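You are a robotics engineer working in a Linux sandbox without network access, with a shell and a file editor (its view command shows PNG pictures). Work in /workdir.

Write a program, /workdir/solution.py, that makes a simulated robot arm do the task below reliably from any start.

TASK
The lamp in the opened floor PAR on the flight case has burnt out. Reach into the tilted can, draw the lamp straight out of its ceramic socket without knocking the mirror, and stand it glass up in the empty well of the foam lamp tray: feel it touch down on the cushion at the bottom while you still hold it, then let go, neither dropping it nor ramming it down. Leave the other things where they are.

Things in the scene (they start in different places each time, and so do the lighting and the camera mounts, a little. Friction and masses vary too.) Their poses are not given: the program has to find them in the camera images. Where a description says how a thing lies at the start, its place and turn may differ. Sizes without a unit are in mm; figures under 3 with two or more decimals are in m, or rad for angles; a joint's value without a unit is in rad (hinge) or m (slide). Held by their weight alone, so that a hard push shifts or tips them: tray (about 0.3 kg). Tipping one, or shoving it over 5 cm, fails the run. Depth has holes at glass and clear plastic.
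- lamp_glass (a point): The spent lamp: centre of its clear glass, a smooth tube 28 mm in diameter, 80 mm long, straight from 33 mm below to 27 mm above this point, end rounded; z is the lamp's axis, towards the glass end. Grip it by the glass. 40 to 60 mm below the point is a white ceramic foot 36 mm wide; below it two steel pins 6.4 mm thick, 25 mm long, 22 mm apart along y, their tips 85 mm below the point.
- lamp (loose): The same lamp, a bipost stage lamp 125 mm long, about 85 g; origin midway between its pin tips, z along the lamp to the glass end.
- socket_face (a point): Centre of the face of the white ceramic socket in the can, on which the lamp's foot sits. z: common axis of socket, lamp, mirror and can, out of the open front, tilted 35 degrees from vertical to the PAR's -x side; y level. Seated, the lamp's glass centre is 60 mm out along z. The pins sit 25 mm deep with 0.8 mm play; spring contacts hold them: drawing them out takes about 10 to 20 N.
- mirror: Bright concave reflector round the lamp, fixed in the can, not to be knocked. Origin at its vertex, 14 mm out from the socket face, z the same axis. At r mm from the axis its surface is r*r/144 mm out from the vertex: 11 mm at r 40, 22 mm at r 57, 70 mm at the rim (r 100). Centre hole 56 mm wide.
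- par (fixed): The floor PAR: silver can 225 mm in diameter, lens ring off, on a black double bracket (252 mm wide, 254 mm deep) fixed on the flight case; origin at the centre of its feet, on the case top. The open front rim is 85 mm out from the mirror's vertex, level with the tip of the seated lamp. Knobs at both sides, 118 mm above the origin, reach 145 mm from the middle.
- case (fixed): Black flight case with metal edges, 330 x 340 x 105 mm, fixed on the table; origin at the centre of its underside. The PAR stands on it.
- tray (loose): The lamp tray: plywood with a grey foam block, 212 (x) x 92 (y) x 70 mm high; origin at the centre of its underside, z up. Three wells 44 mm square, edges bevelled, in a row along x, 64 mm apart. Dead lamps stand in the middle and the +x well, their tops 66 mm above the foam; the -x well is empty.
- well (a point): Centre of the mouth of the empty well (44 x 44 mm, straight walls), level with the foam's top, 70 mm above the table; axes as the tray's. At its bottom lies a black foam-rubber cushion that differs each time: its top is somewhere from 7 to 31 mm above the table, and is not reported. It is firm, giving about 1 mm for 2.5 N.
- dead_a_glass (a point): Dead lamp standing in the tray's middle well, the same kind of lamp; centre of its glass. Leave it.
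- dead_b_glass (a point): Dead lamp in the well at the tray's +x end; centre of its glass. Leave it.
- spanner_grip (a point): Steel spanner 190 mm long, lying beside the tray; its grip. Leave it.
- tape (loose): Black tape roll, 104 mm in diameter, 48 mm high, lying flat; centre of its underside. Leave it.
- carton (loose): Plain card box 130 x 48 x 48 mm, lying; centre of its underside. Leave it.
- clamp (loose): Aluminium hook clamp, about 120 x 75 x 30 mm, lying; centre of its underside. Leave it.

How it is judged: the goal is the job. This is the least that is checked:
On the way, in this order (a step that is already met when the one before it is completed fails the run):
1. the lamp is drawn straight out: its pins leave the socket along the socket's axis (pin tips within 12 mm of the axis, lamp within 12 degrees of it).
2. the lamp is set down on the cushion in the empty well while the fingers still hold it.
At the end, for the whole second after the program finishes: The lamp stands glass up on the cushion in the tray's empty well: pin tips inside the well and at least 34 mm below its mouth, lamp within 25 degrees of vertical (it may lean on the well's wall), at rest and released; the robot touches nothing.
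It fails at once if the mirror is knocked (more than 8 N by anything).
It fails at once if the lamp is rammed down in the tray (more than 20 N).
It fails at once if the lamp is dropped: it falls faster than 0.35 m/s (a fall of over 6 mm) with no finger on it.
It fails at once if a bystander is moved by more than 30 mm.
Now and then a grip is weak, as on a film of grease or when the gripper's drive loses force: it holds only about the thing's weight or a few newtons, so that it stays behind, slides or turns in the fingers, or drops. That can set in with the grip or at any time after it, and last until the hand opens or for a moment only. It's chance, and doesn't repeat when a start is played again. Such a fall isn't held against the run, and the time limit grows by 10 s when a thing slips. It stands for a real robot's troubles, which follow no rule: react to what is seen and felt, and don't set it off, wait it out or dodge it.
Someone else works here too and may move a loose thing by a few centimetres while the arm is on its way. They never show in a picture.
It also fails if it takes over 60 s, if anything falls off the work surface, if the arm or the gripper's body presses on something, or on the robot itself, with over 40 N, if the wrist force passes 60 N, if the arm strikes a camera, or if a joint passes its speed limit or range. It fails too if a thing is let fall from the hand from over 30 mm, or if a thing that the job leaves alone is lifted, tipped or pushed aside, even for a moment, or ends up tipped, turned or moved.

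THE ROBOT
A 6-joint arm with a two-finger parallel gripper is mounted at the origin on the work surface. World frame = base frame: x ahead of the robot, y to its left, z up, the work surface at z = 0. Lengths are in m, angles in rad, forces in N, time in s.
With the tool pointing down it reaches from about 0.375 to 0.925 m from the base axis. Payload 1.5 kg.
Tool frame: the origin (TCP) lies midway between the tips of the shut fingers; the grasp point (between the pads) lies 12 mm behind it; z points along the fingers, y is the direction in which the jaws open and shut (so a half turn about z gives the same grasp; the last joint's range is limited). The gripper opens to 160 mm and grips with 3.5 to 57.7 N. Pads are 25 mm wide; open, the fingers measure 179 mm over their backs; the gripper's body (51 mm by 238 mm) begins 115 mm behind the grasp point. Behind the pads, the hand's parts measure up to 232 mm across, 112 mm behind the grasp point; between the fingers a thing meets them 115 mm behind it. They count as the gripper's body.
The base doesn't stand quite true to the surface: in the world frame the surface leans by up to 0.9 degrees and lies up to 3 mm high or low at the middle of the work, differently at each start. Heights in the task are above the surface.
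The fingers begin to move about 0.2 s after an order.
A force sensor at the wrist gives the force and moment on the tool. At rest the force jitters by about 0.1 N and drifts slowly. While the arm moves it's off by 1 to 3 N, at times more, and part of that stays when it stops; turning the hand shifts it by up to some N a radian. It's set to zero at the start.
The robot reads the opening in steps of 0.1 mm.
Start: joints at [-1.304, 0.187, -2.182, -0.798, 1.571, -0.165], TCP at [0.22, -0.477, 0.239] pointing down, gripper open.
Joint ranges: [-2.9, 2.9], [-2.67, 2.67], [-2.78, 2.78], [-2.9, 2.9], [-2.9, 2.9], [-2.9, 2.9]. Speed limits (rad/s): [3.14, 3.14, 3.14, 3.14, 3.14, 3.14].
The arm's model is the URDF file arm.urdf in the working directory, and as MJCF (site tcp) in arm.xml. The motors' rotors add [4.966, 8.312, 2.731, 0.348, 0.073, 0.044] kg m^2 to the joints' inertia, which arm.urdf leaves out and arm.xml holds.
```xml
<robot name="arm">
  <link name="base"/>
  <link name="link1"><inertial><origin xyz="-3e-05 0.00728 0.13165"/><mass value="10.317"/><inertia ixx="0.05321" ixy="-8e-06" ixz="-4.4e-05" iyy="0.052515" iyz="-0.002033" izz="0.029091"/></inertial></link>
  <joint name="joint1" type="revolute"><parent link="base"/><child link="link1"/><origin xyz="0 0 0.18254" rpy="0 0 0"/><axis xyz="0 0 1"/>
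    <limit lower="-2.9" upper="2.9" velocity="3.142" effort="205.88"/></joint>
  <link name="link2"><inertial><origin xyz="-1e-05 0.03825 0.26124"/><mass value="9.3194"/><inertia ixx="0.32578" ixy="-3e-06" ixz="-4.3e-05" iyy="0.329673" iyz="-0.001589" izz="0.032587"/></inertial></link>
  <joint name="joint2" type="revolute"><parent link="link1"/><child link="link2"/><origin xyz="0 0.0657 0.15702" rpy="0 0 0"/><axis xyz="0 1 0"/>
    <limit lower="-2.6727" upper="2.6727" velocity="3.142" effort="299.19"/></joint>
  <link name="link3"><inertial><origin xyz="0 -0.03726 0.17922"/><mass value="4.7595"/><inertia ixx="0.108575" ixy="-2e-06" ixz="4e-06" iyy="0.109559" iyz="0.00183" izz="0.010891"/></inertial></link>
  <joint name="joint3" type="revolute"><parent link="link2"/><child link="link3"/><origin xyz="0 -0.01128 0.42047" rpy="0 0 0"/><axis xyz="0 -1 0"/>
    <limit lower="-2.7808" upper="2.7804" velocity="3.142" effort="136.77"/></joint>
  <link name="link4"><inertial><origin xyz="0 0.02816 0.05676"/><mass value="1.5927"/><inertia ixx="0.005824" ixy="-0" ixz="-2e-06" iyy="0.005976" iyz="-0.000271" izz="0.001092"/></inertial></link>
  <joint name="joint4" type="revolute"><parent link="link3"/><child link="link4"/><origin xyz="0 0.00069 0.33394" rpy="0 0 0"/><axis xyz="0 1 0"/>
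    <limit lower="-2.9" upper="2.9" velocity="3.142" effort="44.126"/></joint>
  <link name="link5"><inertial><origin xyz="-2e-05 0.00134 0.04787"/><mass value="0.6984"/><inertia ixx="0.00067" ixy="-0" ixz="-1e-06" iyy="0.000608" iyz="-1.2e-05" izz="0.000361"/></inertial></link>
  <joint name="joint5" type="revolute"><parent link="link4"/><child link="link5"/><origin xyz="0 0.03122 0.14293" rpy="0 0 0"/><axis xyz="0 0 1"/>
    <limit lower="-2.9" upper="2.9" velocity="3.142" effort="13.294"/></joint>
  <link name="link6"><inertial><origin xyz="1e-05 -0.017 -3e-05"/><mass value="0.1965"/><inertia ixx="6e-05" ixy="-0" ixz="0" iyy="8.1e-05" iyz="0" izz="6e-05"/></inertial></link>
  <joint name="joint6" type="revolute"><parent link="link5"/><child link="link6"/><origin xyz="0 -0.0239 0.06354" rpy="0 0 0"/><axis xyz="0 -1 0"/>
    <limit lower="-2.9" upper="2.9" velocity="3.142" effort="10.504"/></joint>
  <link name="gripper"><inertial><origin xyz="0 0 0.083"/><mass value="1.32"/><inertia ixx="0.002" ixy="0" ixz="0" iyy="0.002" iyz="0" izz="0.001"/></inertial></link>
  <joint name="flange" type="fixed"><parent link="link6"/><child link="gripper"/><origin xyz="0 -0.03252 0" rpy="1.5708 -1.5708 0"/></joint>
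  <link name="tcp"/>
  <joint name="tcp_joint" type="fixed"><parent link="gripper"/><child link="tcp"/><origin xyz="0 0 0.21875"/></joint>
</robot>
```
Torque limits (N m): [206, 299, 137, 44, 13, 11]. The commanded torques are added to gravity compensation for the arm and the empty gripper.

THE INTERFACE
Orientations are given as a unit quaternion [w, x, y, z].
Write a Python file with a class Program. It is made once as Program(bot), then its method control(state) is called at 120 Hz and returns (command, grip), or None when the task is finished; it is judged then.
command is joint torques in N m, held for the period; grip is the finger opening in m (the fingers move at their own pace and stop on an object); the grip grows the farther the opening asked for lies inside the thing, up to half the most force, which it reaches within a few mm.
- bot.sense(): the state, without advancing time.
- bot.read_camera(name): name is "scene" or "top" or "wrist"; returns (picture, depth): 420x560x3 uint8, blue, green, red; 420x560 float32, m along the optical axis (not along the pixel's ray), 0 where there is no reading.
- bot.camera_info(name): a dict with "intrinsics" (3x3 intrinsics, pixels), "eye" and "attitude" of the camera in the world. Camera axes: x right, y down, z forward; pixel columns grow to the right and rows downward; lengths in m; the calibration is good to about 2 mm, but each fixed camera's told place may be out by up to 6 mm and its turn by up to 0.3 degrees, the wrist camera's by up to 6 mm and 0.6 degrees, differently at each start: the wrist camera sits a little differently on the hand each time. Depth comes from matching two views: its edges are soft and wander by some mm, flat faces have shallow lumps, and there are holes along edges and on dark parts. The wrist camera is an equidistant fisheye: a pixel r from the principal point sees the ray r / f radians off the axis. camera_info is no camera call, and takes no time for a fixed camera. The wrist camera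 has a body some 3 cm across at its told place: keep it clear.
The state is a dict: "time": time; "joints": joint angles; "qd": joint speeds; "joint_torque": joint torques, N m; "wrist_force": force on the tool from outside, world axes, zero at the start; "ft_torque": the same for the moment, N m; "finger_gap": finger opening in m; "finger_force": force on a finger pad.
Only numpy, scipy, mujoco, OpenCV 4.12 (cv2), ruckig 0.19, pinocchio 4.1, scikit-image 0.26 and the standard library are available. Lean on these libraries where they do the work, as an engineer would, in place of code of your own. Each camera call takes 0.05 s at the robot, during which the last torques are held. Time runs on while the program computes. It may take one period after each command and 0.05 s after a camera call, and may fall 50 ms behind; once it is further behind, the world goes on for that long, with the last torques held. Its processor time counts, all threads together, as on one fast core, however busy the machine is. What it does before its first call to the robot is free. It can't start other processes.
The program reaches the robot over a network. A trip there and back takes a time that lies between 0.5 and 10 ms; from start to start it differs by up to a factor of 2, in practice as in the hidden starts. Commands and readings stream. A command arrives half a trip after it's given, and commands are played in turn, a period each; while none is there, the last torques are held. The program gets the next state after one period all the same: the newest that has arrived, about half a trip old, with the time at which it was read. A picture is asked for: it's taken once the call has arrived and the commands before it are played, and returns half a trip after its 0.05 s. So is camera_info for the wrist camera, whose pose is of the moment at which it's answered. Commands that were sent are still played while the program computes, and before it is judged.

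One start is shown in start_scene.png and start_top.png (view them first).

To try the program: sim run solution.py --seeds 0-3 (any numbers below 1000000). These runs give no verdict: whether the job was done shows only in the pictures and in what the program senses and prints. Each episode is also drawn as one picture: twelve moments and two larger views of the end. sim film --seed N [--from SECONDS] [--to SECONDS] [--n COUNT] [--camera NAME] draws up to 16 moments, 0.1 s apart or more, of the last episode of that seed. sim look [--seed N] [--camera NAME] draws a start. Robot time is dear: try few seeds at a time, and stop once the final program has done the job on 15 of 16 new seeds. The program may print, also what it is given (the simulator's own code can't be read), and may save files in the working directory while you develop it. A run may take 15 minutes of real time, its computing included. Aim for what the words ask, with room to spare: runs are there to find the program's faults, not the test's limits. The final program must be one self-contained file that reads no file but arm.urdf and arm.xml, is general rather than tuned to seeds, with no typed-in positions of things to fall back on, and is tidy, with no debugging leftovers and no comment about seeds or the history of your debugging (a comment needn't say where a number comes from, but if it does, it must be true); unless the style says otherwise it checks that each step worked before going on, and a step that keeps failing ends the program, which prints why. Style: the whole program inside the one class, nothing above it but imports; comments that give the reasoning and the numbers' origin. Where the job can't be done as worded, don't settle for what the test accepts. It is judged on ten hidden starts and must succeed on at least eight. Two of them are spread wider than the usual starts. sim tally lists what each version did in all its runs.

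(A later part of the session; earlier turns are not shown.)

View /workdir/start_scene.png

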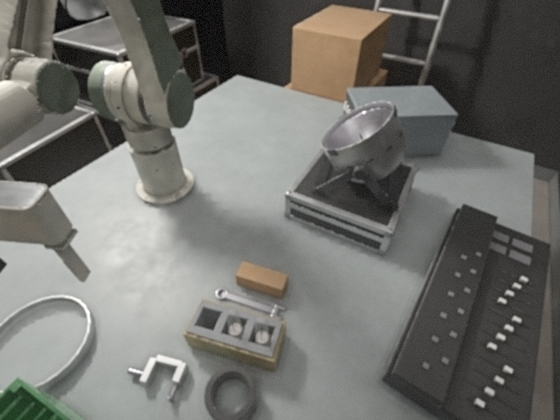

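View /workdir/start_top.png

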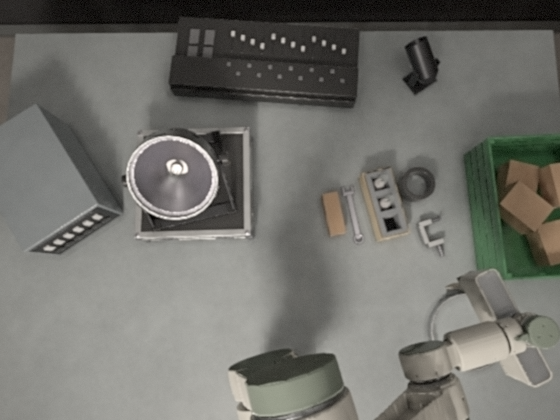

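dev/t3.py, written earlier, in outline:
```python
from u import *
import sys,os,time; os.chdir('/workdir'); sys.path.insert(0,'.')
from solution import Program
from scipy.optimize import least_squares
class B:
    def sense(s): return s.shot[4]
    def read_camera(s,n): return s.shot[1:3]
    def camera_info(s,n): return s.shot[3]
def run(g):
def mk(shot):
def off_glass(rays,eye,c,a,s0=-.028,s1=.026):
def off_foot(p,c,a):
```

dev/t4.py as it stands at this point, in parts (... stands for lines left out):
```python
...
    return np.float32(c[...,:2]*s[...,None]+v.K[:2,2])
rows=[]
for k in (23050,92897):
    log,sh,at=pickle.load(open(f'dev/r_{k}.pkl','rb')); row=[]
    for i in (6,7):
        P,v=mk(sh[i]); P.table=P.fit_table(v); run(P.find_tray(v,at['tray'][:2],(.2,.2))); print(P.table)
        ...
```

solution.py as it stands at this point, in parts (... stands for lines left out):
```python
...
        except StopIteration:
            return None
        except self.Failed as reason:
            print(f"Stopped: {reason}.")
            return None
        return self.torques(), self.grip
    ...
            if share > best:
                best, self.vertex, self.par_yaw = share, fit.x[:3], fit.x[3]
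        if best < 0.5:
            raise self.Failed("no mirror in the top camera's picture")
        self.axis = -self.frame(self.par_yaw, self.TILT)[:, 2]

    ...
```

```bash
cd /workdir; cat > solution.py <<'E'
from itertools import product
from types import SimpleNamespace

import cv2
import mujoco
import numpy as np
import ruckig
from scipy.optimize import least_squares
from scipy.spatial.transform import Rotation
from skimage.feature import peak_local_max


class Program:
    """Draws the spent lamp from the PAR and stands it in the tray's empty well.

    The top camera finds the PAR and the tray roughly; the wrist camera measures them, and
    the lamp in the fingers, closely. Only depth is used, so the lighting matters little:
    the mirror is a known paraboloid, the foam a known outline, the glass a hole of known shape.

    The job is a generator: each `yield` is one control period, in which the servo tracks
    the joint reference `self.q`. Long computations yield too, so that the servo keeps running.
    A pose (p, R) is the TCP's; a lamp is (centre of the glass, axis towards the glass end).
    """

    DT = 1 / 120

    # Dimensions from the task description.
    TILT = np.radians(35)       # of the PAR's axis
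    MIRROR_CURVE = 0.144        # the mirror is z = r^2 / this
    SEATED = 0.060 - 0.014      # mirror's vertex to the centre of the seated glass
    RIM_TOP = 0.085 * np.cos(TILT) + 0.1125 * np.sin(TILT)  # can's top above the vertex
    GLASS_RADIUS = 0.014
    PIN_TIPS = 0.085            # below the centre of the glass
    FOAM_TOP = 0.070
    WELL_PITCH = 0.064
    CUSHION = (0.007, 0.031)    # lowest and highest top of the cushion
    BITE = 0.012                # fingertips to grasp point

    GRIP_AT = 0.003             # above the glass centre: fingertips stay 13 mm over the foam
    HOVER = 0.165               # pin height that clears the dead lamps (136 mm) by about 3 cm
    OPEN = 0.056                # 14 mm each side of the glass, yet far inside the mirror
    SHUT = 0.015                # far enough inside the glass for the full grip
    EMPTY = 0.022               # below this opening the fingers cannot be on the 28 mm tube
    BUMP = 5.5                  # N: over the moving sensor's 3 N error, under the mirror's 8 N
    TOUCH = 3.0                 # N: 1.2 mm into the cushion; slow moves add only about 1 N

    BANDWIDTH = 22.0            # rad/s: low enough for a period plus a network trip of delay
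    # Joint friction fitted to logged moves; only 80 % is fed forward, so as never to overdo it.
    DRY_FRICTION = 0.8 * np.array([3.0, 3.9, 1.9, 0.62, 0.18, 0.13])
    VISCOUS_FRICTION = 0.8 * np.array([2.7, 0.5, 0.58, 0.3, 0.1, 0.14])
    # At most 70 % of the speed limit, and gentle enough to add little to the load on the grip.
    JOINT_SPEED = np.array([1.3, 1.0, 1.2, 1.8, 1.8, 2.2])
    JOINT_ACCELERATION = np.array([2.5, 2.0, 2.5, 4.0, 5.0, 8.0])

    class Failed(Exception):
        """A step cannot be done; the program ends."""

    class Lost(Exception):
        """The lamp is neither in the fingers nor where it should be."""

    def __init__(self, bot):
        self.model = mujoco.MjModel.from_xml_path("arm.xml")
        self.model.opt.gravity[:] = 0       # the robot compensates gravity itself
        self.data = mujoco.MjData(self.model)
        cv2.setNumThreads(1)
        self.bot = bot
        self.state = bot.sense()
        self.q = self.state["joints"].copy()
        self.last_q, self.last_qd = self.q.copy(), np.zeros(6)
        self.integral = np.zeros(6)
        self.compliant = False              # freezes the integral, so that contact can guide the hand
        self.push = np.zeros(3)             # force fed forward at the TCP
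        self.force = np.zeros(3)            # wrist force, smoothed over about three periods
        self.grip = self.OPEN
        self.rays = {}                      # per camera: each pixel's ray at unit depth
        self.mount = np.zeros(6)            # wrist camera's shift and turn from its told place
        self.table = None                   # z = table . (x, y, 1)
        self.obstacles = None               # points on everything taller than the tray
        self.vertex = self.axis = self.par_yaw = None
        self.tray = None                    # x, y, yaw
        self.held = None                    # the lamp in the tool frame, while it is gripped
        self.task = self.job()

    def control(self, state):
        self.state = state
        self.force = self.force + 0.3 * (state["wrist_force"] - self.force)
        try:
            next(self.task)
        except StopIteration:
            return None
        except self.Failed as reason:
            print(f"Stopped: {reason}.")
            return None
        return self.torques(), self.grip

    # ------------------------------------------------------------------ the job

    def job(self):
        yield from self.survey()
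        fetch = self.draw_lamp((yield from self.inspect_par()))
        for _ in range(3):
            try:
                yield from fetch
                yaw = yield from self.carry()
                yield from self.set_down(yaw)
                yield from self.release()
                print("Done: the lamp stands in the well.")
                return
            except self.Lost:
                print("The lamp got away; looking for it.")
                fetch = self.pick_up()
        raise self.Failed("the lamp got away three times")

    def survey(self):
        view = yield from self.look("top")
        self.fit_table(view)
        yield from self.find_mirror(view)
        # Search all that the arm reaches ahead of its base.
        yield from self.find_tray(view, np.array([0.5, 0.0]), (0.5, 0.9))
        ends = [self.glass_share(view, self.on_tray(x, 0.1)) for x in (-self.WELL_PITCH, self.WELL_PITCH)]
        if abs(ends[0] - ends[1]) < 0.25:
            raise self.Failed("cannot tell which end well of the tray is empty")
        if ends[0] > ends[1]:
            self.tray[2] -= np.pi
        # Whatever is taller than the PAR, or lies round the hand, is the arm itself.
        points = view.points[::3, ::3][view.valid[::3, ::3]]
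        keep = (self.height(points) > self.FOAM_TOP + 0.015) & (points[:, 2] < self.vertex[2] + self.RIM_TOP + 0.01)
        keep &= np.linalg.norm(points[:, :2] - view.tcp[:2], axis=1) > 0.17
        self.obstacles = np.vstack([points[keep], self.bot.camera_info("scene")["eye"]])

    def inspect_par(self):
        """Measures the mirror and the wrist camera's mount; returns the hand's attitude for the grasp."""
        glass = self.vertex + self.SEATED * self.axis
        # Along the axis if possible; near the base the elbow would fold too far, so stand the hand up.
        for tilt in np.linspace(self.TILT, 0, 6):
            R = self.frame(self.par_yaw, tilt)
            if all(self.solve(glass + out * self.axis, R) is not None for out in (-0.02, 0.03, 0.08, 0.13)):
                # From 125 mm back the whole mirror is in view. A quarter turn of the last joint
                # between two pictures separates the camera's mounting error from the mirror's place.
                square = self.solve(glass - 0.125 * R[:, 2], R)
                if square is not None:
                    break
            yield
        else:
            raise self.Failed("the lamp is out of reach")
        turned = square - np.r_[np.zeros(5), np.copysign(np.pi / 2, square[5])]
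        yield from self.travel_over(turned, 0.06)
        views = [(yield from self.look("wrist"))]
        yield from self.travel([square])
        views.append((yield from self.look("wrist")))
        yield from self.refine_mirror(views)
        if self.glass_share(views[1], self.vertex + self.SEATED * self.axis) < 0.5:
            raise self.Failed("no lamp glass at the centre of the mirror")
        return self.frame(self.par_yaw, tilt)

    def draw_lamp(self, R):
        seat, drawn = self.vertex + self.SEATED * self.axis, 0.0
        for _ in range(4):
            lamp = (seat + max(drawn, 0) * self.axis, self.axis)
            yield from self.grasp(lamp, R, self.BITE)
            # The pins are 25 mm long; at 32 mm they are out even after a little slip.
            yield from self.pull(0.032 - max(drawn, 0))
            view = yield from self.look("wrist")
            seen = yield from self.find_lamp(view, [self.held_lamp(), lamp] + self.slipped_lamps())
            if seen is None:
                raise self.Lost
            drawn = (seen[0] - seat) @ self.axis
            # With under 5 mm of pin left in it, the socket could not be trusted to keep the lamp.
            if drawn > 0.020:
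                self.hold(seen)
                yield from self.line(self.fk(self.q)[0] + (0.12 - drawn) * self.axis, R, 0.16)
                return
            if seen[1] @ self.axis < np.cos(np.radians(12)):
                raise self.Lost
            print(f"The lamp stayed in its socket, {drawn * 1000:.0f} mm out; gripping again.")
        raise self.Failed("the lamp stayed in its socket through four pulls")

    def pull(self, distance):
        zero = self.force

        def resist():
            # Feeding most of the contacts' drag forward keeps the soft wrist from bending off the axis.
            drag = (zero - self.force) @ self.axis
            self.push += 0.3 * (0.85 * np.clip(drag, 0, 25) * self.axis - self.push)
            # Stop if it takes far more than the 20 N stated, or if the grip (29 N) gives way.
            return drag > 35 or self.state["finger_force"] < 10

        p, R = self.fk(self.q)
        try:
            yield from self.line(p + distance * self.axis, R, 0.03, resist)
        finally:
            self.push, self.compliant = np.zeros(3), False

    def grasp(self, lamp, R, bite):
        p = self.grasp_point(lamp, R, bite)
        yield from self.open_hand()
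        # The last 20 mm go slowly, so that a bump is stopped before it becomes a knock.
        stages = [(p - 0.02 * R[:, 2], 0.12)] if np.linalg.norm(p - self.fk(self.q)[0]) > 0.04 else []
        for target, speed in stages + [(p, 0.04)]:
            if (yield from self.line(target, R, speed, self.feel(self.BUMP))):
                raise self.Failed("the fingers met something on their way to the glass")
        yield from self.wait(0.1)
        self.grip, self.compliant = self.SHUT, True
        yield from self.wait(0.5)           # 0.2 s until the fingers start, about 0.2 s to close
        if self.state["finger_gap"] > 0.032:
            raise self.Failed("the fingers closed on something wider than the glass")
        self.hold(lamp)
        if self.dropped():
            raise self.Lost

    def open_hand(self):
        self.grip, self.held = self.OPEN, None
        for _ in range(round(1.5 / self.DT)):
            if self.state["finger_gap"] > self.OPEN - 0.003:
                self.compliant = False
                return
            yield
        raise self.Failed("the fingers do not open")

    def carry(self):
        """Brings the lamp upright over the well; returns the hand's heading there."""
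        yaw = yield from self.plan_placing(self.held)
        if yaw is None:
            raise self.Failed("no clear way to stand the lamp in the well")
        yield from self.travel_over(self.solve(*self.placing(self.held, yaw, self.HOVER)), 0.11)
        return yaw

    def set_down(self, yaw):
        for _ in range(3):
            if (yield from self.aim(yaw)) and (yield from self.touch_down(yaw)):
                return
            print("The lamp did not reach the cushion; lifting it to aim again.")
            p, R = self.fk(self.q)
            yield from self.line(p + [0, 0, self.HOVER - self.pin_height(self.held_lamp())], R, 0.15)
        raise self.Failed("the lamp did not reach the cushion in three tries")

    def aim(self, yaw):
        """Brings the pins just over the mouth, looking anew after every move.

        The tray may have been moved and the lamp may have slipped. Both are measured in the same
        picture, so what is left of the camera's error largely cancels.
        """
        for _ in range(6):
            view = yield from self.look("wrist")
            self.fit_table(view)
            yield from self.find_tray(view, self.tray[:2], (0.22, 0.22))
            yield from self.see_held(view)
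            if not self.can_place(self.held, yaw):
                yaw = yield from self.carry()
                continue
            centre, axis = lamp = self.held_lamp()
            miss = np.linalg.norm((centre - 0.06 * axis - self.on_tray(-self.WELL_PITCH, 0))[:2])
            low = self.pin_height(lamp) < self.FOAM_TOP + 0.025
            # The foot has 4 mm of room each side; a miss below that is taken out on the way down.
            if low and miss < 0.004:
                return True
            # Far off the well, move over at this height first: the dead lamps are in the way below.
            height = self.FOAM_TOP + 0.012 if low or miss < 0.02 else self.HOVER
            if (yield from self.line(*self.placing(self.held, yaw, height), 0.12, self.feel(self.BUMP))):
                return False
        return False

    def touch_down(self, yaw):
        """Lowers the lamp until the cushion carries it; False if it stopped on anything else."""
        zero = self.force
        # Until the foot is 10 mm over the mouth only the thin pins are in the well.
        if (yield from self.line(*self.placing(self.held, yaw, 0.055), 0.06, self.feel(self.BUMP))):
            return False
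        # No deeper than 4 mm into the lowest cushion, nor than the fingertips 3 mm over the foam.
        p, R = self.fk(self.q)
        corner = self.height(p) - 0.0125 * abs(R[2, 0])
        reach = min(0.055 - self.CUSHION[0] + 0.004, corner - self.FOAM_TOP - 0.003)
        # At 20 mm/s the cushion's force grows by only 0.4 N a period. A real touch lasts at rest.
        for _ in range(4):
            stopped = yield from self.line(p - [0, 0, reach], R, 0.02, lambda: self.force[2] - zero[2] > self.TOUCH)
            view = yield from self.look("wrist")
            load = self.force[2] - zero[2]
            if load > self.TOUCH / 2 or not stopped:
                break
        before = self.pin_height(self.held_lamp())
        yield from self.see_held(view)
        pins = self.pin_height(self.held_lamp())
        # A weak grip passes on little force; there the lamp is seen to ride up in the fingers.
        carried = load > self.TOUCH / 2 or pins - before > 0.003
        # With the foot caught on the mouth the pins would be 45 mm up: split the difference.
        if not carried or pins > (self.CUSHION[1] + 0.045) / 2:
            return False
        print(f"Touched down with {load:.1f} N, pins {(self.FOAM_TOP - pins) * 1000:.0f} mm below the mouth.")
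        # Ease off to about twice the lamp's weight, so that the cushion does not toss it when let go.
        if load > 2:
            yield from self.line(self.fk(self.q)[0] + [0, 0, 0.002], R, 0.003, lambda: self.force[2] - zero[2] < 2)
        return True

    def release(self):
        centre = self.held_lamp()[0]
        yield from self.open_hand()
        p, R = self.fk(self.q)
        yield from self.line(p + [0, 0, 0.09], R, 0.15)     # fingertips about 4 cm over the lamp
        if self.glass_share((yield from self.look("wrist")), centre) < 0.3:
            raise self.Lost

    # ------------------------------------------------------------------ a fallen lamp

    def pick_up(self):
        yield from self.open_hand()
        lamp, view = yield from self.search()
        R, bite, start = yield from self.plan_grasp(lamp, view)
        yield from self.travel_over(start, 0.06)
        lamp = yield from self.find_lamp((yield from self.look("wrist")), [lamp])
        # It may have rolled on since the grasp was planned.
        if lamp is None or np.linalg.norm(np.cross(lamp[0] - self.fk(self.q)[0], R[:, 2])) > 0.03:
            raise self.Lost
        yield from self.grasp(lamp, R, bite)
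        self.compliant = False
        if (yield from self.line(self.fk(self.q)[0] + 0.08 * self.way_out(lamp), R, 0.08, self.feel(self.BUMP + 1))):
            raise self.Failed("the fallen lamp is caught on something")

    @staticmethod
    def way_out(lamp):
        """A lamp that stands is in some hole and leaves along its axis; one that lies goes straight up."""
        return lamp[1] if lamp[1][2] > 0.7 else np.array([0, 0, 1.0])

    def search(self):
        """Looks down from where the lamp was lost, then from over the tray and the PAR."""
        for spot in (self.fk(self.q)[0][:2], self.tray[:2], self.vertex[:2]):
            lookout = self.solve(np.r_[spot, self.vertex[2] + self.RIM_TOP + 0.06],
                                 self.frame(np.arctan2(spot[1], spot[0]), 0))
            if lookout is None:
                continue
            yield from self.travel_over(lookout, 0.06)
            view = yield from self.look("wrist")
            dead = np.array([self.on_tray(x, 0.096) for x in (0, self.WELL_PITCH)])
            for outline in self.glass_outlines(view):
                lamp = yield from self.find_lamp(view, self.lamps_behind(view, outline))
                if lamp is not None and (lamp[1][2] < 0.9 or np.linalg.norm(dead - lamp[0], axis=1).min() > 0.032):
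                    return lamp, view
        raise self.Failed("the fallen lamp is nowhere to be seen")

    def plan_grasp(self, lamp, view):
        """The clear grasp nearest to the lamp's axis from which it can also be stood in the well."""
        centre, axis = lamp
        # The hand, with the soft edges round it, fills the picture up to about 0.25 m.
        near = view.valid & (np.linalg.norm(view.points - view.eye, axis=-1) < 0.26)
        points = view.points[view.valid & (cv2.dilate(np.uint8(near), np.ones((11, 11))) == 0)][::2]
        yield
        points = points[(np.linalg.norm(points - centre, axis=1) < 0.25) & (self.off_foot(points, *lamp) > 0.005)]
        points = np.vstack([points, self.obstacles[np.linalg.norm(self.obstacles - centre, axis=1) > 0.12]])
        # Level jaws; for a lamp that stands, jaws across the tray, away from the dead lamps.
        level = np.cross(axis, [0, 0, 1]) if axis[2] < 0.95 else np.cross(self.frame(self.tray[2], 0)[:, 0], axis)
        level /= np.linalg.norm(level)
        for slant, roll, side, bite in product(np.radians([0, 15, 30, 45, 60, 75, 90]), np.radians([0, 20, -20]),
                                               (1, -1), (self.BITE, self.BITE / 2)):
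            yield
            y = self.turn(roll * axis) @ level
            z = self.turn(slant * y) @ -axis
            R = np.c_[np.cross(side * y, z), side * y, z]
            p = self.grasp_point(lamp, R, bite)
            path = (p, p - 0.04 * z, p - 0.08 * z, p + 0.08 * self.way_out(lamp))
            if all(self.is_clear(point, R, points) for point in path):
                if (yield from self.plan_placing((R.T @ (centre - p), R.T @ axis))) is not None:
                    return R, bite, self.solve(path[2], R)
        raise self.Failed("the lamp fell where the hand cannot get a usable grip on it")

    # ------------------------------------------------------------------ geometry and planning

    @staticmethod
    def turn(rotvec):
        return cv2.Rodrigues(np.array(rotvec, float))[0]

    def frame(self, yaw, tilt):
        """The hand square to the table, camera towards `yaw`, fingers swung that way by `tilt`."""
        lean = self.turn([self.table[1], -self.table[0], 0])
        return lean @ self.turn([0, 0, yaw]) @ self.turn([0, -tilt, 0]) @ np.diag([1.0, -1, -1])

    def height(self, points):
        return points[..., 2] - points[..., :2] @ self.table[:2] - self.table[2]

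    def above(self, xy, height):
        return np.concatenate([xy, (xy @ self.table[:2] + self.table[2] + height)[..., None]], -1)

    def on_tray(self, x, height):
        return self.above(self.tray[:2] + x * np.array([np.cos(self.tray[2]), np.sin(self.tray[2])]), height)

    def pin_height(self, lamp):
        return self.height(lamp[0] - self.PIN_TIPS * lamp[1])

    def grasp_point(self, lamp, R, bite):
        return lamp[0] + self.GRIP_AT * lamp[1] + bite * R[:, 2]

    def hold(self, lamp):
        p, R = self.fk(self.state["joints"])
        self.held = R.T @ (lamp[0] - p), R.T @ lamp[1]

    def held_lamp(self):
        p, R = self.fk(self.state["joints"])
        return p + R @ self.held[0], R @ self.held[1]

    def dropped(self):
        return self.held is not None and self.state["finger_gap"] < self.EMPTY

    def placing(self, held, yaw, height):
        """The pose that has the lamp upright on the well's axis with its pin tips at `height`."""
        R = self.frame(yaw, 0) @ Rotation.align_vectors([[0, 0, -1]], [held[1]])[0].as_matrix()
        return self.on_tray(-self.WELL_PITCH, height) - R @ (held[0] - self.PIN_TIPS * held[1]), R

    def can_place(self, held, yaw):
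        # Depth does not show the dead lamps' glass, so it is drawn in.
        angle = np.linspace(0, 2 * np.pi, 12, endpoint=False)
        ring = (self.GLASS_RADIUS + 0.003) * np.c_[np.cos(angle), np.sin(angle), 0 * angle]
        dead = [self.on_tray(x, h) + ring for x in (0, self.WELL_PITCH) for h in np.linspace(0.08, 0.136, 5)]
        points = np.vstack([self.obstacles] + dead)
        return all(self.is_clear(*self.placing(held, yaw, h), points) for h in (self.CUSHION[0], 0.08, self.HOVER))

    def plan_placing(self, held):
        """The heading nearest to the tray's own, from which the camera sees the whole tray."""
        for swing in sorted(np.radians(np.arange(-165, 181, 15)), key=abs):
            if self.can_place(held, self.tray[2] + swing):
                return self.tray[2] + swing
            yield
        return None

    def is_clear(self, p, R, points):
        """Whether the pose is in reach with the open hand and the wrist clear of the points."""
        q = self.solve(p, R)
        if q is None:
            return False
        local = (points - p) @ R
        x, y, back = abs(local[:, 0]), abs(local[:, 1]), -local[:, 2]
        # The stated sizes, with 2 mm to spare at the fingers and 10 mm at the body and the camera.
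        inside = (x < 0.0145) & (y < self.OPEN / 2 + 0.012) & (back > -0.002) & (back < 0.125)
        inside |= (x < 0.036) & (y < 0.129) & (back > 0.114) & (back < 0.23)
        inside |= np.linalg.norm(local - self.camera_place, axis=1) < 0.025
        self.fk(q)
        wrist = self.data.xpos[4:7]
        for joint in wrist:
            inside |= np.linalg.norm(points - joint, axis=1) < 0.08
        return not inside.any() and wrist[:, 2].min() > 0.15

    # ------------------------------------------------------------------ seeing

    def look(self, name):
        """A depth picture as points in the world. Torques are held during the call, so settle first."""
        yield from self.wait(0.12)
        _, depth = self.bot.read_camera(name)
        info = self.bot.camera_info(name)
        K, eye, fisheye = info["intrinsics"], info["eye"], name == "wrist"
        R = Rotation.from_quat(info["attitude"], scalar_first=True).as_matrix()
        if name not in self.rays:
            v, u = np.indices(depth.shape)
            xy = np.stack([u - K[0, 2], v - K[1, 2]], -1) / K[0, 0]
            if fisheye:
                angle = np.linalg.norm(xy, axis=-1, keepdims=True) + 1e-9
                xy *= np.tan(angle) / angle
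            self.rays[name] = np.dstack([xy, np.ones(depth.shape)])
        tcp, hand = self.fk(self.state["joints"])
        if fisheye:
            eye, R = eye + hand @ self.mount[:3], self.turn(hand @ self.mount[3:]) @ R
            self.camera_place = hand.T @ (eye - tcp)
        rays = (self.rays[name].reshape(-1, 3) @ R.T).reshape(*depth.shape, 3)
        view = SimpleNamespace(K=K, eye=eye, R=R, fisheye=fisheye, tcp=tcp, hand=hand, rays=rays,
                               valid=depth > 0, points=eye + rays * depth[..., None])
        yield
        return view

    @staticmethod
    def project(view, points):
        """The points' pixels, as an index, and whether they fall inside the picture."""
        c = (points - view.eye) @ view.R
        r = np.hypot(c[..., 0], c[..., 1]) + 1e-9
        scale = view.K[0, 0] * (np.arctan2(r, c[..., 2]) / r if view.fisheye else 1 / c[..., 2])
        u = np.rint(c[..., 0] * scale + view.K[0, 2]).astype(int)
        v = np.rint(c[..., 1] * scale + view.K[1, 2]).astype(int)
        row, column = np.clip(v, 0, view.valid.shape[0] - 1), np.clip(u, 0, view.valid.shape[1] - 1)
        return (row, column), (row == v) & (column == u)

    def fit_table(self, view):
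        points = view.points[::6, ::6][view.valid[::6, ::6]]
        points = points[np.hypot(points[:, 0], points[:, 1]) < 1]
        basis, plane = np.c_[points[:, :2], np.ones(len(points))], np.zeros(3)
        # The first band covers the stated lean and offsets; the last is about the depth noise.
        for band in (0.025, 0.012, 0.006, 0.004):
            near = abs(basis @ plane - points[:, 2]) < band
            if near.sum() < 100:
                raise self.Failed("too little of the table is in view")
            plane = np.linalg.lstsq(basis[near], points[near, 2])[0]
        self.table = plane

    def off_mirror(self, points, vertex, yaw, tilt):
        """The points' distances from the mirror's surface and from its axis."""
        offset = points - vertex
        z = offset @ -self.frame(yaw, tilt)[:, 2]
        r2 = np.maximum(np.einsum("ij,ij->i", offset, offset) - z * z, 0)
        return (z - r2 / self.MIRROR_CURVE) / np.sqrt(1 + 4 * r2 / self.MIRROR_CURVE ** 2), np.sqrt(r2)

    def find_mirror(self, view):
        """Tries the paraboloid on every broad patch at about the can's height (0.2 to 0.35 m)."""
        points = view.points[view.valid & (abs(self.height(view.points) - 0.28) < 0.12)]
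        cell = 0.005
        tall = np.zeros((400, 400), np.uint8)       # a map of 1 m each way from the base
        tall[tuple(np.clip((points[:, :2] + 1) / cell, 0, 399).astype(int).T)] = 1
        yield
        tall = cv2.morphologyEx(tall, cv2.MORPH_CLOSE, np.ones((11, 11)))   # fills the lamp's hole
        room = cv2.distanceTransform(tall, cv2.DIST_L2, 5) * cell
        best = 0.5                                  # a flat box top fits with about a quarter of its points
        for peak in peak_local_max(room, min_distance=12, threshold_abs=0.05, num_peaks=6):
            yield
            xy = (peak + 0.5) * cell - 1
            patch = points[np.linalg.norm(points[:, :2] - xy, axis=1) < 0.09][::5]
            if len(patch) < 200:
                continue
            slope = np.linalg.lstsq(np.c_[patch[:, :2] - xy, np.ones(len(patch))], patch[:, 2])[0]
            fit = least_squares(lambda x: self.off_mirror(patch, x[:3], x[3], self.TILT)[0],
                                [*xy, slope[2] - 0.03, np.arctan2(slope[1], slope[0])],
                                loss="cauchy", f_scale=0.003, max_nfev=20)
            share = np.mean(abs(fit.fun) < 0.004)
            if share > best:
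                best, self.vertex, self.par_yaw = share, fit.x[:3], fit.x[3]
        if self.vertex is None:
            raise self.Failed("no mirror in the top camera's picture")

    def refine_mirror(self, views):
        """Fits vertex, yaw and tilt together with the camera's sideways shift and turn on the hand."""
        def mount(x):
            return np.r_[x[5:7], 0, x[7:9], 0]

        def misfit(x, view, points):
            shift, spin = mount(x).reshape(2, 3) @ view.hand.T
            return self.off_mirror((points - view.eye) @ self.turn(spin).T + view.eye + shift, x[:3], x[3], x[4])

        def residuals(x):
            # The last terms keep the tilt and the camera's turn near their stated values.
            return np.concatenate([misfit(x, view, patch)[0] for view, patch in zip(views, patches)]
                                  + [[x[4] - self.TILT], x[7:9]])

        x = np.r_[self.vertex, self.par_yaw, self.TILT, np.zeros(4)]
        for band in (0.02, 0.005):
            patches = []
            for view in views:
                points = view.points[::4, ::4][view.valid[::4, ::4]]
                gap, r = misfit(x, view, points)
                # Stay off the soft edges at the centre hole (r 28 mm) and the rim (r 100 mm).
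                patches.append(points[(abs(gap) < band) & (r > 0.036) & (r < 0.094)])
            if min(map(len, patches)) < 300:
                raise self.Failed("the wrist camera does not find the mirror where the top camera saw it")
            yield
            x = least_squares(residuals, x, loss="cauchy", f_scale=0.003, x_scale="jac", max_nfev=6).x
            yield from self.wait(0.03)
        self.vertex, self.par_yaw, self.mount = x[:3], x[3], mount(x)
        self.axis = -self.frame(x[3], x[4])[:, 2]

    def on_foam(self, xy, pose):
        """How far points lie inside the tray's top face (212 x 92 mm, less three 44 mm wells)."""
        c, s = np.cos(pose[2]), np.sin(pose[2])
        local = abs((xy - pose[:2]) @ np.array([[c, -s], [s, c]]))
        x, y = local[..., 0], local[..., 1]
        wells = np.maximum(np.minimum(x, abs(x - self.WELL_PITCH)), y) - 0.022
        return np.minimum(np.minimum(0.106 - x, 0.046 - y), wells)

    def foam_map(self, view, centre, half, cell):
        """A grid at the foam's height: +1 where the camera sees a surface, -1 where it sees past, 0 if hidden."""
        xy = centre + np.stack(np.meshgrid(*(np.arange(-h, h + cell / 2, cell) for h in half), indexing="ij"), -1)
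        pixel, seen = self.project(view, self.above(xy, self.FOAM_TOP))
        rise = self.height(view.points[pixel]) - self.FOAM_TOP
        return xy, np.float32(np.where(rise < -0.008, -1, rise < 0.010) * (seen & view.valid[pixel]))

    def find_tray(self, view, centre, half):
        """Matches the top face at every turn on a coarse grid, then fits its edges on a fine one."""
        cell = 0.005
        xy, label = self.foam_map(view, centre, half, cell)
        stencil = np.stack(np.mgrid[-27:28, -27:28], -1) * cell
        best, pose = 0.35, None                     # a tray in full view scores about 0.75
        for yaw in np.radians(np.arange(0, 180, 6)):
            inside = self.on_foam(stencil, np.array([0, 0, yaw]))
            template = np.float32(np.clip(inside / cell, -1, 1) * (inside > -3 * cell))
            score = cv2.filter2D(label, -1, template / abs(template).sum(), borderType=cv2.BORDER_CONSTANT)
            if score.max() > best:
                best, pose = score.max(), np.r_[xy.reshape(-1, 2)[score.argmax()], yaw]
            yield
        if pose is None:
            raise self.Failed("the tray is not in view")
        xy, label = self.foam_map(view, pose[:2], (0.13, 0.13), 0.0015)
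        edge = (abs(self.on_foam(xy, pose)) < 0.009) & (label != 0)
        xy, label = xy[edge], label[edge]
        yield
        pose = least_squares(lambda x: np.tanh(self.on_foam(xy, x) / 0.002) - label, pose,
                             x_scale=[1, 1, 10], max_nfev=10).x
        # The face looks the same after a half turn: keep the empty end where it was.
        if self.tray is not None:
            pose[2] += np.pi * round((self.tray[2] - pose[2]) / np.pi)
        self.tray = pose
        yield

    def glass_share(self, view, centre):
        """How much of a 12 mm cube round the point has no depth, as glass has none."""
        pixel, seen = self.project(view, centre + np.stack(np.mgrid[-2:3, -2:3, -2:3], -1) * 0.003)
        return np.mean(seen & ~view.valid[pixel])

    @staticmethod
    def glass_outlines(view):
        """Outlines of the holes in the depth that are too broad to be mere edges or specks."""
        holes = cv2.morphologyEx(np.uint8(~view.valid), cv2.MORPH_OPEN,
                                 cv2.getStructuringElement(cv2.MORPH_ELLIPSE, (9, 9)))
        return [c[:, 0] for c in cv2.findContours(holes, cv2.RETR_LIST, cv2.CHAIN_APPROX_NONE)[0]]

    @staticmethod
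    def off_axis(rays, eye, centre, axis):
        """How closely unit rays pass the glass's straight part: its radius, if they graze the glass."""
        offset = centre - eye
        slant, along = rays @ axis, rays @ offset
        s = np.clip((slant * along - offset @ axis) / (1 - slant ** 2 + 1e-9), -0.030, 0.027)
        return np.linalg.norm(offset + s[:, None] * axis - (along + s * slant)[:, None] * rays, axis=1)

    @staticmethod
    def off_foot(points, centre, axis):
        """Distance from the ceramic foot: 36 mm wide, 40 to 60 mm below the centre of the glass."""
        z = (points - centre) @ axis
        r = np.linalg.norm(points - centre - z[:, None] * axis, axis=1)
        return np.maximum(r - 0.018, abs(z + 0.05) - 0.01)

    def foot_points(self, view, centre, axis, band):
        """Measured points within `band` of the foot's near side, and the count of places seen through."""
        across = np.linalg.svd(axis[None])[2][1:]
        angle = np.linspace(0, 2 * np.pi, 36, endpoint=False)
        out = np.c_[np.cos(angle), np.sin(angle)] @ across
        facing = out[out @ (view.eye - centre) > 0.018]
        model = centre + np.vstack([0.016 * out - 0.04 * axis] + [0.018 * facing - z * axis for z in (0.044, 0.049, 0.054)])
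        pixel, seen = self.project(view, model)
        seen &= view.valid[pixel]
        points = view.points[pixel][seen]
        beyond = np.linalg.norm(points - view.eye, axis=1) - np.linalg.norm(model[seen] - view.eye, axis=1)
        return points[abs(beyond) < band], np.sum(beyond > band)

    def find_lamp(self, view, guesses):
        """Fits the glass to its hole's outline and the foot to the depth. None if no guess leads to a lamp."""
        def residuals(x):
            centre, axis = x[:3], x[3:6] / np.linalg.norm(x[3:6])
            # The outline runs about 0.5 mm inside the glass, more where fingers overlap it, so its
            # radius x[6] is free and the distance comes chiefly from the foot.
            return np.r_[self.off_axis(rays, view.eye, centre, axis) - x[6], 0.5 * self.off_foot(foot, centre, axis),
                         3 * (x[6] - start[6]), 0.003 * (x[3:6] - start[3:6]), 0.02 * (centre - start[:3])]

        outlines = self.glass_outlines(view)
        best, lamp = 0.3, None
        for guess in guesses if outlines else []:
            (row, column), _ = self.project(view, guess[0])
            outline = max(outlines, key=lambda c: cv2.pointPolygonTest(c, (int(column), int(row)), True))
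            rays = view.rays[outline[:, 1], outline[:, 0]]
            rays /= np.linalg.norm(rays, axis=1, keepdims=True)
            x = start = np.r_[guess[0], guess[1], self.GLASS_RADIUS - 0.0005]
            for band, scale in ((0.02, 0.002), (0.015, 0.001), (0.007, 0.0007)):
                foot, _ = self.foot_points(view, x[:3], x[3:6], band)
                fit = least_squares(residuals, x, loss="cauchy", f_scale=scale,
                                    x_scale=[1, 1, 1, 20, 20, 20, 0.2], max_nfev=8)
                x = np.r_[fit.x[:3], fit.x[3:6] / np.linalg.norm(fit.x[3:6]), fit.x[6]]
                yield
            foot, missing = self.foot_points(view, x[:3], x[3:6], 0.007)
            score = np.mean(abs(fit.fun[:len(rays)]) < 0.0015) * len(foot) / (len(foot) + missing + 5)
            if score > best and abs(x[6] - start[6]) < 0.002:
                best, lamp = score, (x[:3], x[3:6])
            if best > 0.7:
                break
        return lamp

    def slipped_lamps(self):
        """Where a slip can have taken the lamp: along its axis, and round the line between the pads."""
        centre, axis = self.held_lamp()
        jaws = self.fk(self.q)[1][:, 1]
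        axes = [self.turn(angle * jaws) @ axis for angle in np.radians([0, 20, -20, 40, -40])]
        return [(centre - slide * a, a) for a in axes for slide in (0, 0.02, -0.015)]

    def see_held(self, view):
        """Measures the lamp in the fingers. If it is felt but not made out, the last measure stands."""
        lamp = yield from self.find_lamp(view, self.slipped_lamps())
        if self.dropped():
            raise self.Lost
        if lamp is not None and np.linalg.norm(lamp[0] - view.tcp) < 0.04:
            self.hold(lamp)

    def lamps_behind(self, view, outline):
        """Guesses at a lamp that would make this hole: lying or leaning either way along it, or standing."""
        ring = cv2.polylines(np.zeros(view.valid.shape, np.uint8), [outline], True, 1, 7) > 0
        around = view.points[ring & view.valid]
        if len(around) < 20:
            return []
        rays = view.rays[outline[:, 1], outline[:, 0]]
        distance = np.percentile(np.linalg.norm(around - view.eye, axis=1), 20)
        edge = view.eye + distance * rays / np.linalg.norm(rays, axis=1, keepdims=True)
        middle = edge.mean(0)
        along = np.linalg.svd(edge - middle, full_matrices=False)[2][0]
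        if not 0.02 < np.ptp(edge @ along) < 0.11:      # the glass measures 28 to 80 mm from any side
            return []
        back = (view.eye - middle) / distance
        return [(middle + 0.035 * np.sin(angle) * back, np.cos(angle) * along + np.sin(angle) * back)
                for angle in np.radians([0, 180, 35, 145, 70, 110])]

    # ------------------------------------------------------------------ moving

    def fk(self, q):
        self.data.qpos[:] = q
        mujoco.mj_kinematics(self.model, self.data)
        return self.data.site_xpos[0].copy(), self.data.site_xmat[0].reshape(3, 3).copy()

    def jacobian(self):
        """Of the TCP, at the joint angles last given to the model."""
        J = np.zeros((6, 6))
        mujoco.mj_comPos(self.model, self.data)
        mujoco.mj_jacSite(self.model, self.data, J[:3], J[3:], 0)
        return J

    def ik(self, p, R, q):
        """Newton steps from q; None if they do not arrive."""
        for _ in range(25):
            p0, R0 = self.fk(q)
            error = np.r_[p - p0, cv2.Rodrigues(R @ R0.T)[0].ravel()]
            if error @ error < 1e-13:
                return q
            J = self.jacobian()
            step = J.T @ np.linalg.solve(J @ J.T + 1e-8 * np.eye(6), error)
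            q = q + step * min(1, 0.4 / abs(step).max())
        return None

    def solve(self, p, R):
        """Joint angles with the elbow and wrist bent as at the start and with room to move, or None."""
        bearing = np.arctan2(p[1], p[0])
        roll = (np.arctan2(R[0, 1], -R[1, 1]) - bearing + np.pi) % (2 * np.pi) - np.pi
        q = self.ik(p, R, np.array([bearing, 0.2, -2.0, -0.7, np.pi / 2, -roll]))
        # At 2.55 the elbow still keeps the wrist 0.23 m from the shoulder; joint 5 is singular at 0 and pi.
        if q is None or abs(q).max() > 2.7 or not -2.55 < q[2] < -0.4 or not 0.4 < q[4] < np.pi - 0.4:
            return None
        return q

    def wait(self, seconds):
        for _ in range(round(seconds / self.DT)):
            yield

    def feel(self, limit):
        """A guard that trips when the wrist force has changed by `limit` from what it is now."""
        zero = self.force
        return lambda: np.linalg.norm(self.force - zero) > limit

    def follow(self, targets, speed, acceleration, to_joints, guard=None):
        """Runs a jerk-limited path from targets[0] past the others to the last.

        Brakes hard if the guard trips (returns True) and normally if the lamp leaves the fingers.
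        """
        n = len(speed)
        planner, plan, step = ruckig.Ruckig(n, self.DT), ruckig.InputParameter(n), ruckig.OutputParameter(n)
        plan.max_velocity, plan.max_acceleration, plan.max_jerk = speed, acceleration, 10 * acceleration
        plan.synchronization = ruckig.Synchronization.Phase
        plan.current_position, plan.target_position, *later = targets
        tripped, result = False, ruckig.Result.Working
        while result == ruckig.Result.Working:
            if guard is not None and guard() and not tripped:
                tripped = True
                plan.max_acceleration, plan.max_jerk = 4 * acceleration, 400 * acceleration
            if tripped or self.dropped():
                plan.control_interface, later = ruckig.ControlInterface.Velocity, []
            result = planner.update(plan, step)
            step.pass_to_input(plan)
            self.q = to_joints(np.array(step.new_position))
            # Turning towards the next target 0.3 s early rounds the corner by a few centimetres.
            if later and step.trajectory.duration - step.time < 0.3:
                plan.target_position, result = later.pop(0), ruckig.Result.Working
            yield
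        if self.dropped():
            raise self.Lost
        return tripped

    def travel(self, targets):
        yield from self.follow([self.q] + targets, self.JOINT_SPEED, self.JOINT_ACCELERATION, lambda q: q)

    def travel_over(self, goal, clearance):
        """Up, across with the TCP `clearance` over the can's top and the hand upright, and down to the goal."""
        corners = []
        for q in (self.q, goal):
            p, R = self.fk(q)
            p[2] = max(p[2], self.vertex[2] + self.RIM_TOP + clearance)
            corner = self.ik(p, Rotation.align_vectors([[0, 0, -1]], [R[:, 2]])[0].as_matrix() @ R, q)
            if corner is None:
                raise self.Failed("the way over the PAR is out of reach")
            corners.append(np.clip(corner, -2.7, 2.7))
        yield from self.travel(corners + [goal])

    def line(self, p, R, speed, guard=None):
        """Moves the TCP straight to a pose; True if the guard stopped it."""
        p0, R0 = self.fk(self.q)
        spin = Rotation.from_matrix(R @ R0.T).as_rotvec()
        # A turn counts as the way it swings the wrist, 0.27 m behind the TCP.
        length = np.linalg.norm(p - p0) + 0.27 * np.linalg.norm(spin) + 1e-6

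        def to_joints(way):
            share = way[0] / length
            q = self.ik(p0 + share * (p - p0), self.turn(share * spin) @ R0, self.q)
            if q is None or abs(q - self.q).max() > 2.6 * self.DT or (abs(q) > self.model.jnt_range[:, 1] - 0.05).any():
                raise self.Failed("a straight move would take a joint too far or too fast")
            return q

        # At 0.6 m/s^2 the hand's own inertia shows as less than 1 N at the wrist.
        return (yield from self.follow([[0], [length]], [speed], np.array([0.6]), to_joints, guard))

    def torques(self):
        """Computed torque with PID feedback. The state is about a period old, so it meets the last reference."""
        qd = (self.q - self.last_q) / self.DT
        qdd = np.clip((qd - self.last_qd) / self.DT, -12, 12)
        error, rate = self.last_q - self.state["joints"], self.last_qd - self.state["qd"]
        self.last_q, self.last_qd = self.q, qd
        if not self.compliant:
            self.integral = np.clip(self.integral + 4 * error * self.DT, -0.02, 0.02)
        wanted = qdd + self.BANDWIDTH ** 2 * (error + self.integral) + 1.6 * self.BANDWIDTH * rate
        self.data.qpos[:], self.data.qvel[:] = self.state["joints"], qd
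        mujoco.mj_forward(self.model, self.data)
        inertial = np.zeros(6)
        mujoco.mj_mulM(self.model, self.data, inertial, wanted)
        friction = self.DRY_FRICTION * np.tanh(qd / 0.01) + self.VISCOUS_FRICTION * qd
        return inertial + self.data.qfrc_bias + friction + self.jacobian()[:3].T @ self.push
E
cat >> dev/hook.py <<'E'
    def hold(s, lamp):
        super().hold(lamp); a = s.held[1]
        print('%.2f held' % s.state['time'], np.round(s.held[0]*1000, 1), np.round(np.degrees([np.arctan2(a[0], -a[2]), a[1]]), 1), 'gap %.1f f %.1f' % (s.state['finger_gap']*1000, s.state['finger_force']))
    def find_tray(s, *a):
        yield from super().find_tray(*a); print('%.2f tray' % s.state['time'], s.tray)
    def refine_mirror(s, v):
        yield from super().refine_mirror(v); print('%.2f par' % s.state['time'], s.vertex, round(s.par_yaw, 3), s.mount*1000)
E
cat > dev/t5.py <<'E'
from t3 import *
import ruckig
# lamp fit from wrong guesses
for k in (23050,92897):
    log,sh,at=pickle.load(open(f'dev/r_{k}.pkl','rb'))
    c0=at['vertex']+.046*at['axis']; a0=at['axis']; p,R=fk(sh[4][4]['joints']); held=(R.T@(c0-p),R.T@a0)
    for i in (5,6,7,8):
        P,v=mk(sh[i]); out=[]
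        for sl,an in ((0,0),(.025,0),(-.02,0),(.01,.6),(.01,-.6),(.02,.25)):
            a=P.turn([0,an,0])@held[1]; P.held=(held[0]+sl*a,a); t=time.time(); run(P.see_held(v)); a=P.held[1]
            out.append('%s %.1f %dms'%(np.round(P.held[0]*1000,1),np.degrees(np.arctan2(a[0],-a[2])),(time.time()-t)*1000))
        print(i,*out,sep=' | ')
# path clearance to the can for a range of layouts
P,v=mk(sh[0]); P.table=np.zeros(3); P.camera_place=np.array([.07,.018,-.199]); q0=P.q.copy(); rng=np.random.default_rng(0)
P.state=dict(P.state,finger_gap=.027)
hand=np.array([[x,y,z] for x in(-.013,.013) for y in(-.04,.04) for z in(0,-.06)]+[[x,y,-.125] for x in(-.026,.026) for y in(-.12,0,.12)])
for n in range(24):
    sg=rng.choice([-1,1]); P.vertex=np.array([rng.uniform(.47,.75),sg*rng.uniform(.08,.35),.215]); P.par_yaw=rng.uniform(-.5,.5); F=P.frame(P.par_yaw,P.TILT); P.axis=-F[:,2]
    P.tray=np.array([rng.uniform(.45,.72),-sg*rng.uniform(.2,.4),rng.uniform(-.7,.7)])
    an=np.linspace(0,6.28,60); rim=P.vertex+.085*P.axis+.1125*(np.outer(np.cos(an),F[:,0])+np.outer(np.sin(an),F[:,1])); P.obstacles=rim
    P.q=q0; P.held=None; P.look=lambda n:(yield); P.refine_mirror=lambda v:(yield); P.glass_share=lambda *a:1
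    def go(g,pts):
        d=9;n=0;vm=0
        try:
            while 1:
                q=P.q; next(g); n+=1; p,R=fk(P.q); vm=max(vm,abs(P.q-q).max()*120)
                d=min(d,np.linalg.norm((p+pts@R.T)[:,None]-rim,axis=2).min())
        except StopIteration as e: return e.value,'d %3.0f t %.1f v %.1f'%(d*1000,n/120,vm)
    try:
        R,s1=go(P.inspect_par(),hand); lamp=(P.vertex+.046*P.axis,P.axis); p=P.grasp_point(lamp,R,.012); _,s2=go(P.line(p,R,.12),hand)
        P.held=(R.T@(lamp[0]-p),R.T@P.axis); pts=np.vstack([hand,P.held[0]-.085*P.held[1]])
        _,s3=go(P.line(p+.12*P.axis,R,.16),pts); yaw,s4=go(P.carry(),pts)
        print(P.vertex[:2],'%5.2f'%P.par_yaw,'%2.0f'%np.degrees(np.arccos(-R[2,2])),s1,s2,s3,s4,round(yaw-P.tray[2],2),sep=' | ')
    except Exception as e: print(P.vertex,P.par_yaw,P.tray,repr(e))
E
cd dev; python3 t5.py
```

```text
5 | [-2.6 -1.4 -3. ] -1.5 160ms | [-1.9 -1.3 -6.4] -0.4 150ms | [-3.2 -1.6 -1.4] -1.8 72ms | [-2.2 -1.3 -4. ] -1.3 196ms | [-2.1 -1.3 -4.2] -1.3 199ms | [-2.1 -1.3 -4.2] -1.3 193ms
6 | [-2.4 -1.2 -3.7] -1.5 207ms | [-2.3 -1.2 -3.8] -1.5 201ms | [-3.1 -1.4 -2. ] -1.7 175ms | [-2.4 -1.2 -3.6] -1.5 178ms | [-2.4 -1.2 -3.7] -1.5 195ms | [-2.3 -1.2 -3.8] -1.5 178ms
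7 | [-2.6 -1.2 -3.1] -1.8 203ms | [-2.2 -1.1 -4.1] -1.5 214ms | [-3.8 -1.5 -0.2] -2.2 140ms | [-2.3 -1.2 -3.9] -1.4 183ms | [-2.2 -1.1 -4.1] -1.6 183ms | [-2.2 -1.1 -4.2] -1.4 186ms
8 | [-2.4 -1.2 -4. ] -1.5 14ms | [-2.4 -1.2 -4. ] -1.5 23ms | [-2.4 -1.2 -4. ] -1.5 12ms | [-2.4 -1.2 -4. ] -1.5 164ms | [-2.3 -1.2 -4. ] -1.5 53ms | [-2.3 -1.2 -4.1] -1.5 107ms
5 | [-0.1 -0.6 -3.4] -16.4 49ms | [-0.5 -0.7 -2.1] -16.9 15ms | [-2.1 -1.1  1.8] -17.7 28ms | [-1.4 -0.9  0.2] -17.4 29ms | [-0.1 -0.6 -3.3] -16.6 222ms | [-1.1 -0.9 -0.6] -17.2 160ms
6 | [-0.8 -0.4 -2.7] -16.6 14ms | [-1.6 -0.7 -0.5] -17.1 15ms | [-0.8 -0.4 -2.8] -16.6 39ms | [-0.8 -0.4 -2.8] -16.6 104ms | [-0.8 -0.4 -2.8] -16.6 56ms | [-0.8 -0.4 -2.8] -16.6 24ms
7 | [-1.1 -0.6 -1.8] -16.9 136ms | [-1.7 -0.8 -0.2] -17.2 63ms | [-1.6 -0.8 -0.1] -17.9 133ms | [-0.6 -0.5 -3.1] -16.6 193ms | [-1.7 -0.8 -0.2] -17.2 67ms | [-1.5 -0.7 -0.9] -17.0 64ms
8 | [-0.5 -0.4 -3.4] -16.5 14ms | [-0.4 -0.4 -3.6] -16.4 26ms | [-0.5 -0.4 -3.5] -16.5 15ms | [-0.5 -0.4 -3.2] -16.7 108ms | [-0.5 -0.4 -3.5] -16.5 51ms | [-0.5 -0.4 -3.5] -16.5 105ms
[0.5455 0.0911] | -0.48 | 28 | d  70 t 4.1 v 2.2 | d  69 t 1.4 v 0.6 | d  69 t 1.1 v 0.7 | d  79 t 2.8 v 1.8 | 0.0
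[0.6743 0.2268] |  0.44 | 35 | d  75 t 4.5 v 2.2 | d  70 t 1.4 v 0.4 | d  70 t 1.1 v 0.5 | d  68 t 3.0 v 1.8 | 0.0
[0.6743 0.1274] |  0.36 | 35 | d  75 t 4.3 v 2.2 | d  70 t 1.4 v 0.4 | d  70 t 1.1 v 0.6 | d  69 t 2.9 v 1.8 | 0.0
[ 0.4779 -0.1136] |  0.17 | 14 | d  64 t 3.4 v 2.2 | d  62 t 1.4 v 0.6 | d  63 t 1.1 v 0.8 | d  70 t 2.6 v 1.3 | 0.0
[ 0.7446 -0.2651] |  0.15 | 35 | d  83 t 4.0 v 2.2 | d  70 t 1.4 v 0.3 | d  70 t 1.1 v 0.4 | d  81 t 2.9 v 1.8 | 0.0
[0.672  0.2218] | -0.19 | 35 | d  79 t 4.5 v 2.2 | d  70 t 1.4 v 0.3 | d  70 t 1.1 v 0.5 | d  63 t 3.2 v 1.8 | 0.0
[0.63   0.1669] |  0.09 | 35 | d  69 t 4.5 v 2.2 | d  70 t 1.4 v 0.5 | d  70 t 1.1 v 0.6 | d  66 t 3.1 v 1.8 | 0.0
[ 0.5336 -0.2483] | -0.42 | 21 | d  74 t 3.6 v 2.2 | d  66 t 1.4 v 0.5 | d  66 t 1.1 v 0.6 | d  81 t 2.9 v 1.6 | 0.0
[0.4864 0.1708] | -0.35 | 21 | d  66 t 4.1 v 2.2 | d  66 t 1.4 v 0.6 | d  66 t 1.1 v 0.7 | d  45 t 2.6 v 1.7 | 0.0
[0.4846 0.1892] | -0.30 | 21 | d  66 t 4.2 v 2.2 | d  66 t 1.4 v 0.6 | d  66 t 1.1 v 0.7 | d  49 t 2.8 v 1.7 | 0.0
[0.5259 0.3344] | -0.13 | 35 | d  76 t 4.6 v 2.2 | d  70 t 1.4 v 0.5 | d  70 t 1.1 v 0.6 | d  57 t 3.3 v 1.8 | 0.0
[0.5933 0.3377] | -0.00 | 35 | d  78 t 4.6 v 2.2 | d  70 t 1.4 v 0.4 | d  70 t 1.1 v 0.5 | d  65 t 3.3 v 1.8 | 0.0
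[0.5988 0.2846] | -0.00 | 35 | d  74 t 4.6 v 2.2 | d  70 t 1.4 v 0.4 | d  70 t 1.1 v 0.5 | d  66 t 3.2 v 1.8 | 0.0
[0.6757 0.272 ] |  0.43 | 35 | d  75 t 4.5 v 2.2 | d  70 t 1.4 v 0.4 | d  70 t 1.1 v 0.5 | d  69 t 3.3 v 1.8 | 0.0
[0.4741 0.3132] |  0.48 | 21 | d  73 t 4.3 v 2.2 | d  66 t 1.4 v 0.5 | d  66 t 1.1 v 0.7 | d  81 t 2.9 v 1.7 | 0.0
[0.7192 0.302 ] | -0.02 | 35 | d  82 t 4.5 v 2.2 | d  70 t 1.4 v 0.3 | d  70 t 1.1 v 0.4 | d  73 t 3.2 v 1.8 | 0.0
[0.6209 0.1995] |  0.43 | 35 | d  72 t 4.4 v 2.2 | d  70 t 1.4 v 0.5 | d  70 t 1.1 v 0.6 | d  66 t 3.2 v 1.8 | 0.0
[ 0.4779 -0.2742] | -0.48 | 21 | d  73 t 3.5 v 2.2 | d  66 t 1.4 v 0.6 | d  66 t 1.1 v 0.8 | d  78 t 2.7 v 1.8 | 0.0
[ 0.7056 -0.098 ] | -0.16 | 35 | d  74 t 4.1 v 2.2 | d  70 t 1.4 v 0.4 | d  70 t 1.1 v 0.5 | d  68 t 3.0 v 1.8 | 0.0
[ 0.5425 -0.1453] |  0.39 | 35 | d  73 t 3.6 v 2.2 | d  70 t 1.4 v 0.7 | d  70 t 1.1 v 0.9 | d  61 t 2.8 v 1.6 | 0.0
[0.6251 0.2986] |  0.06 | 35 | d  74 t 4.6 v 2.2 | d  70 t 1.4 v 0.4 | d  70 t 1.1 v 0.5 | d  70 t 3.2 v 1.8 | 0.0
[0.6454 0.339 ] | -0.13 | 35 | d  84 t 4.5 v 2.2 | d  70 t 1.4 v 0.3 | d  70 t 1.1 v 0.4 | d  66 t 3.1 v 1.8 | 0.0
[0.5838 0.3257] | -0.46 | 35 | d  72 t 4.4 v 2.2 | d  70 t 1.4 v 0.4 | d  70 t 1.1 v 0.5 | d  36 t 2.9 v 1.8 | 0.0
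[ 0.4728 -0.1786] | -0.42 | 14 | d  66 t 3.4 v 2.2 | d  62 t 1.4 v 0.6 | d  63 t 1.1 v 0.8 | d  79 t 2.6 v 1.5 | 0.0
```

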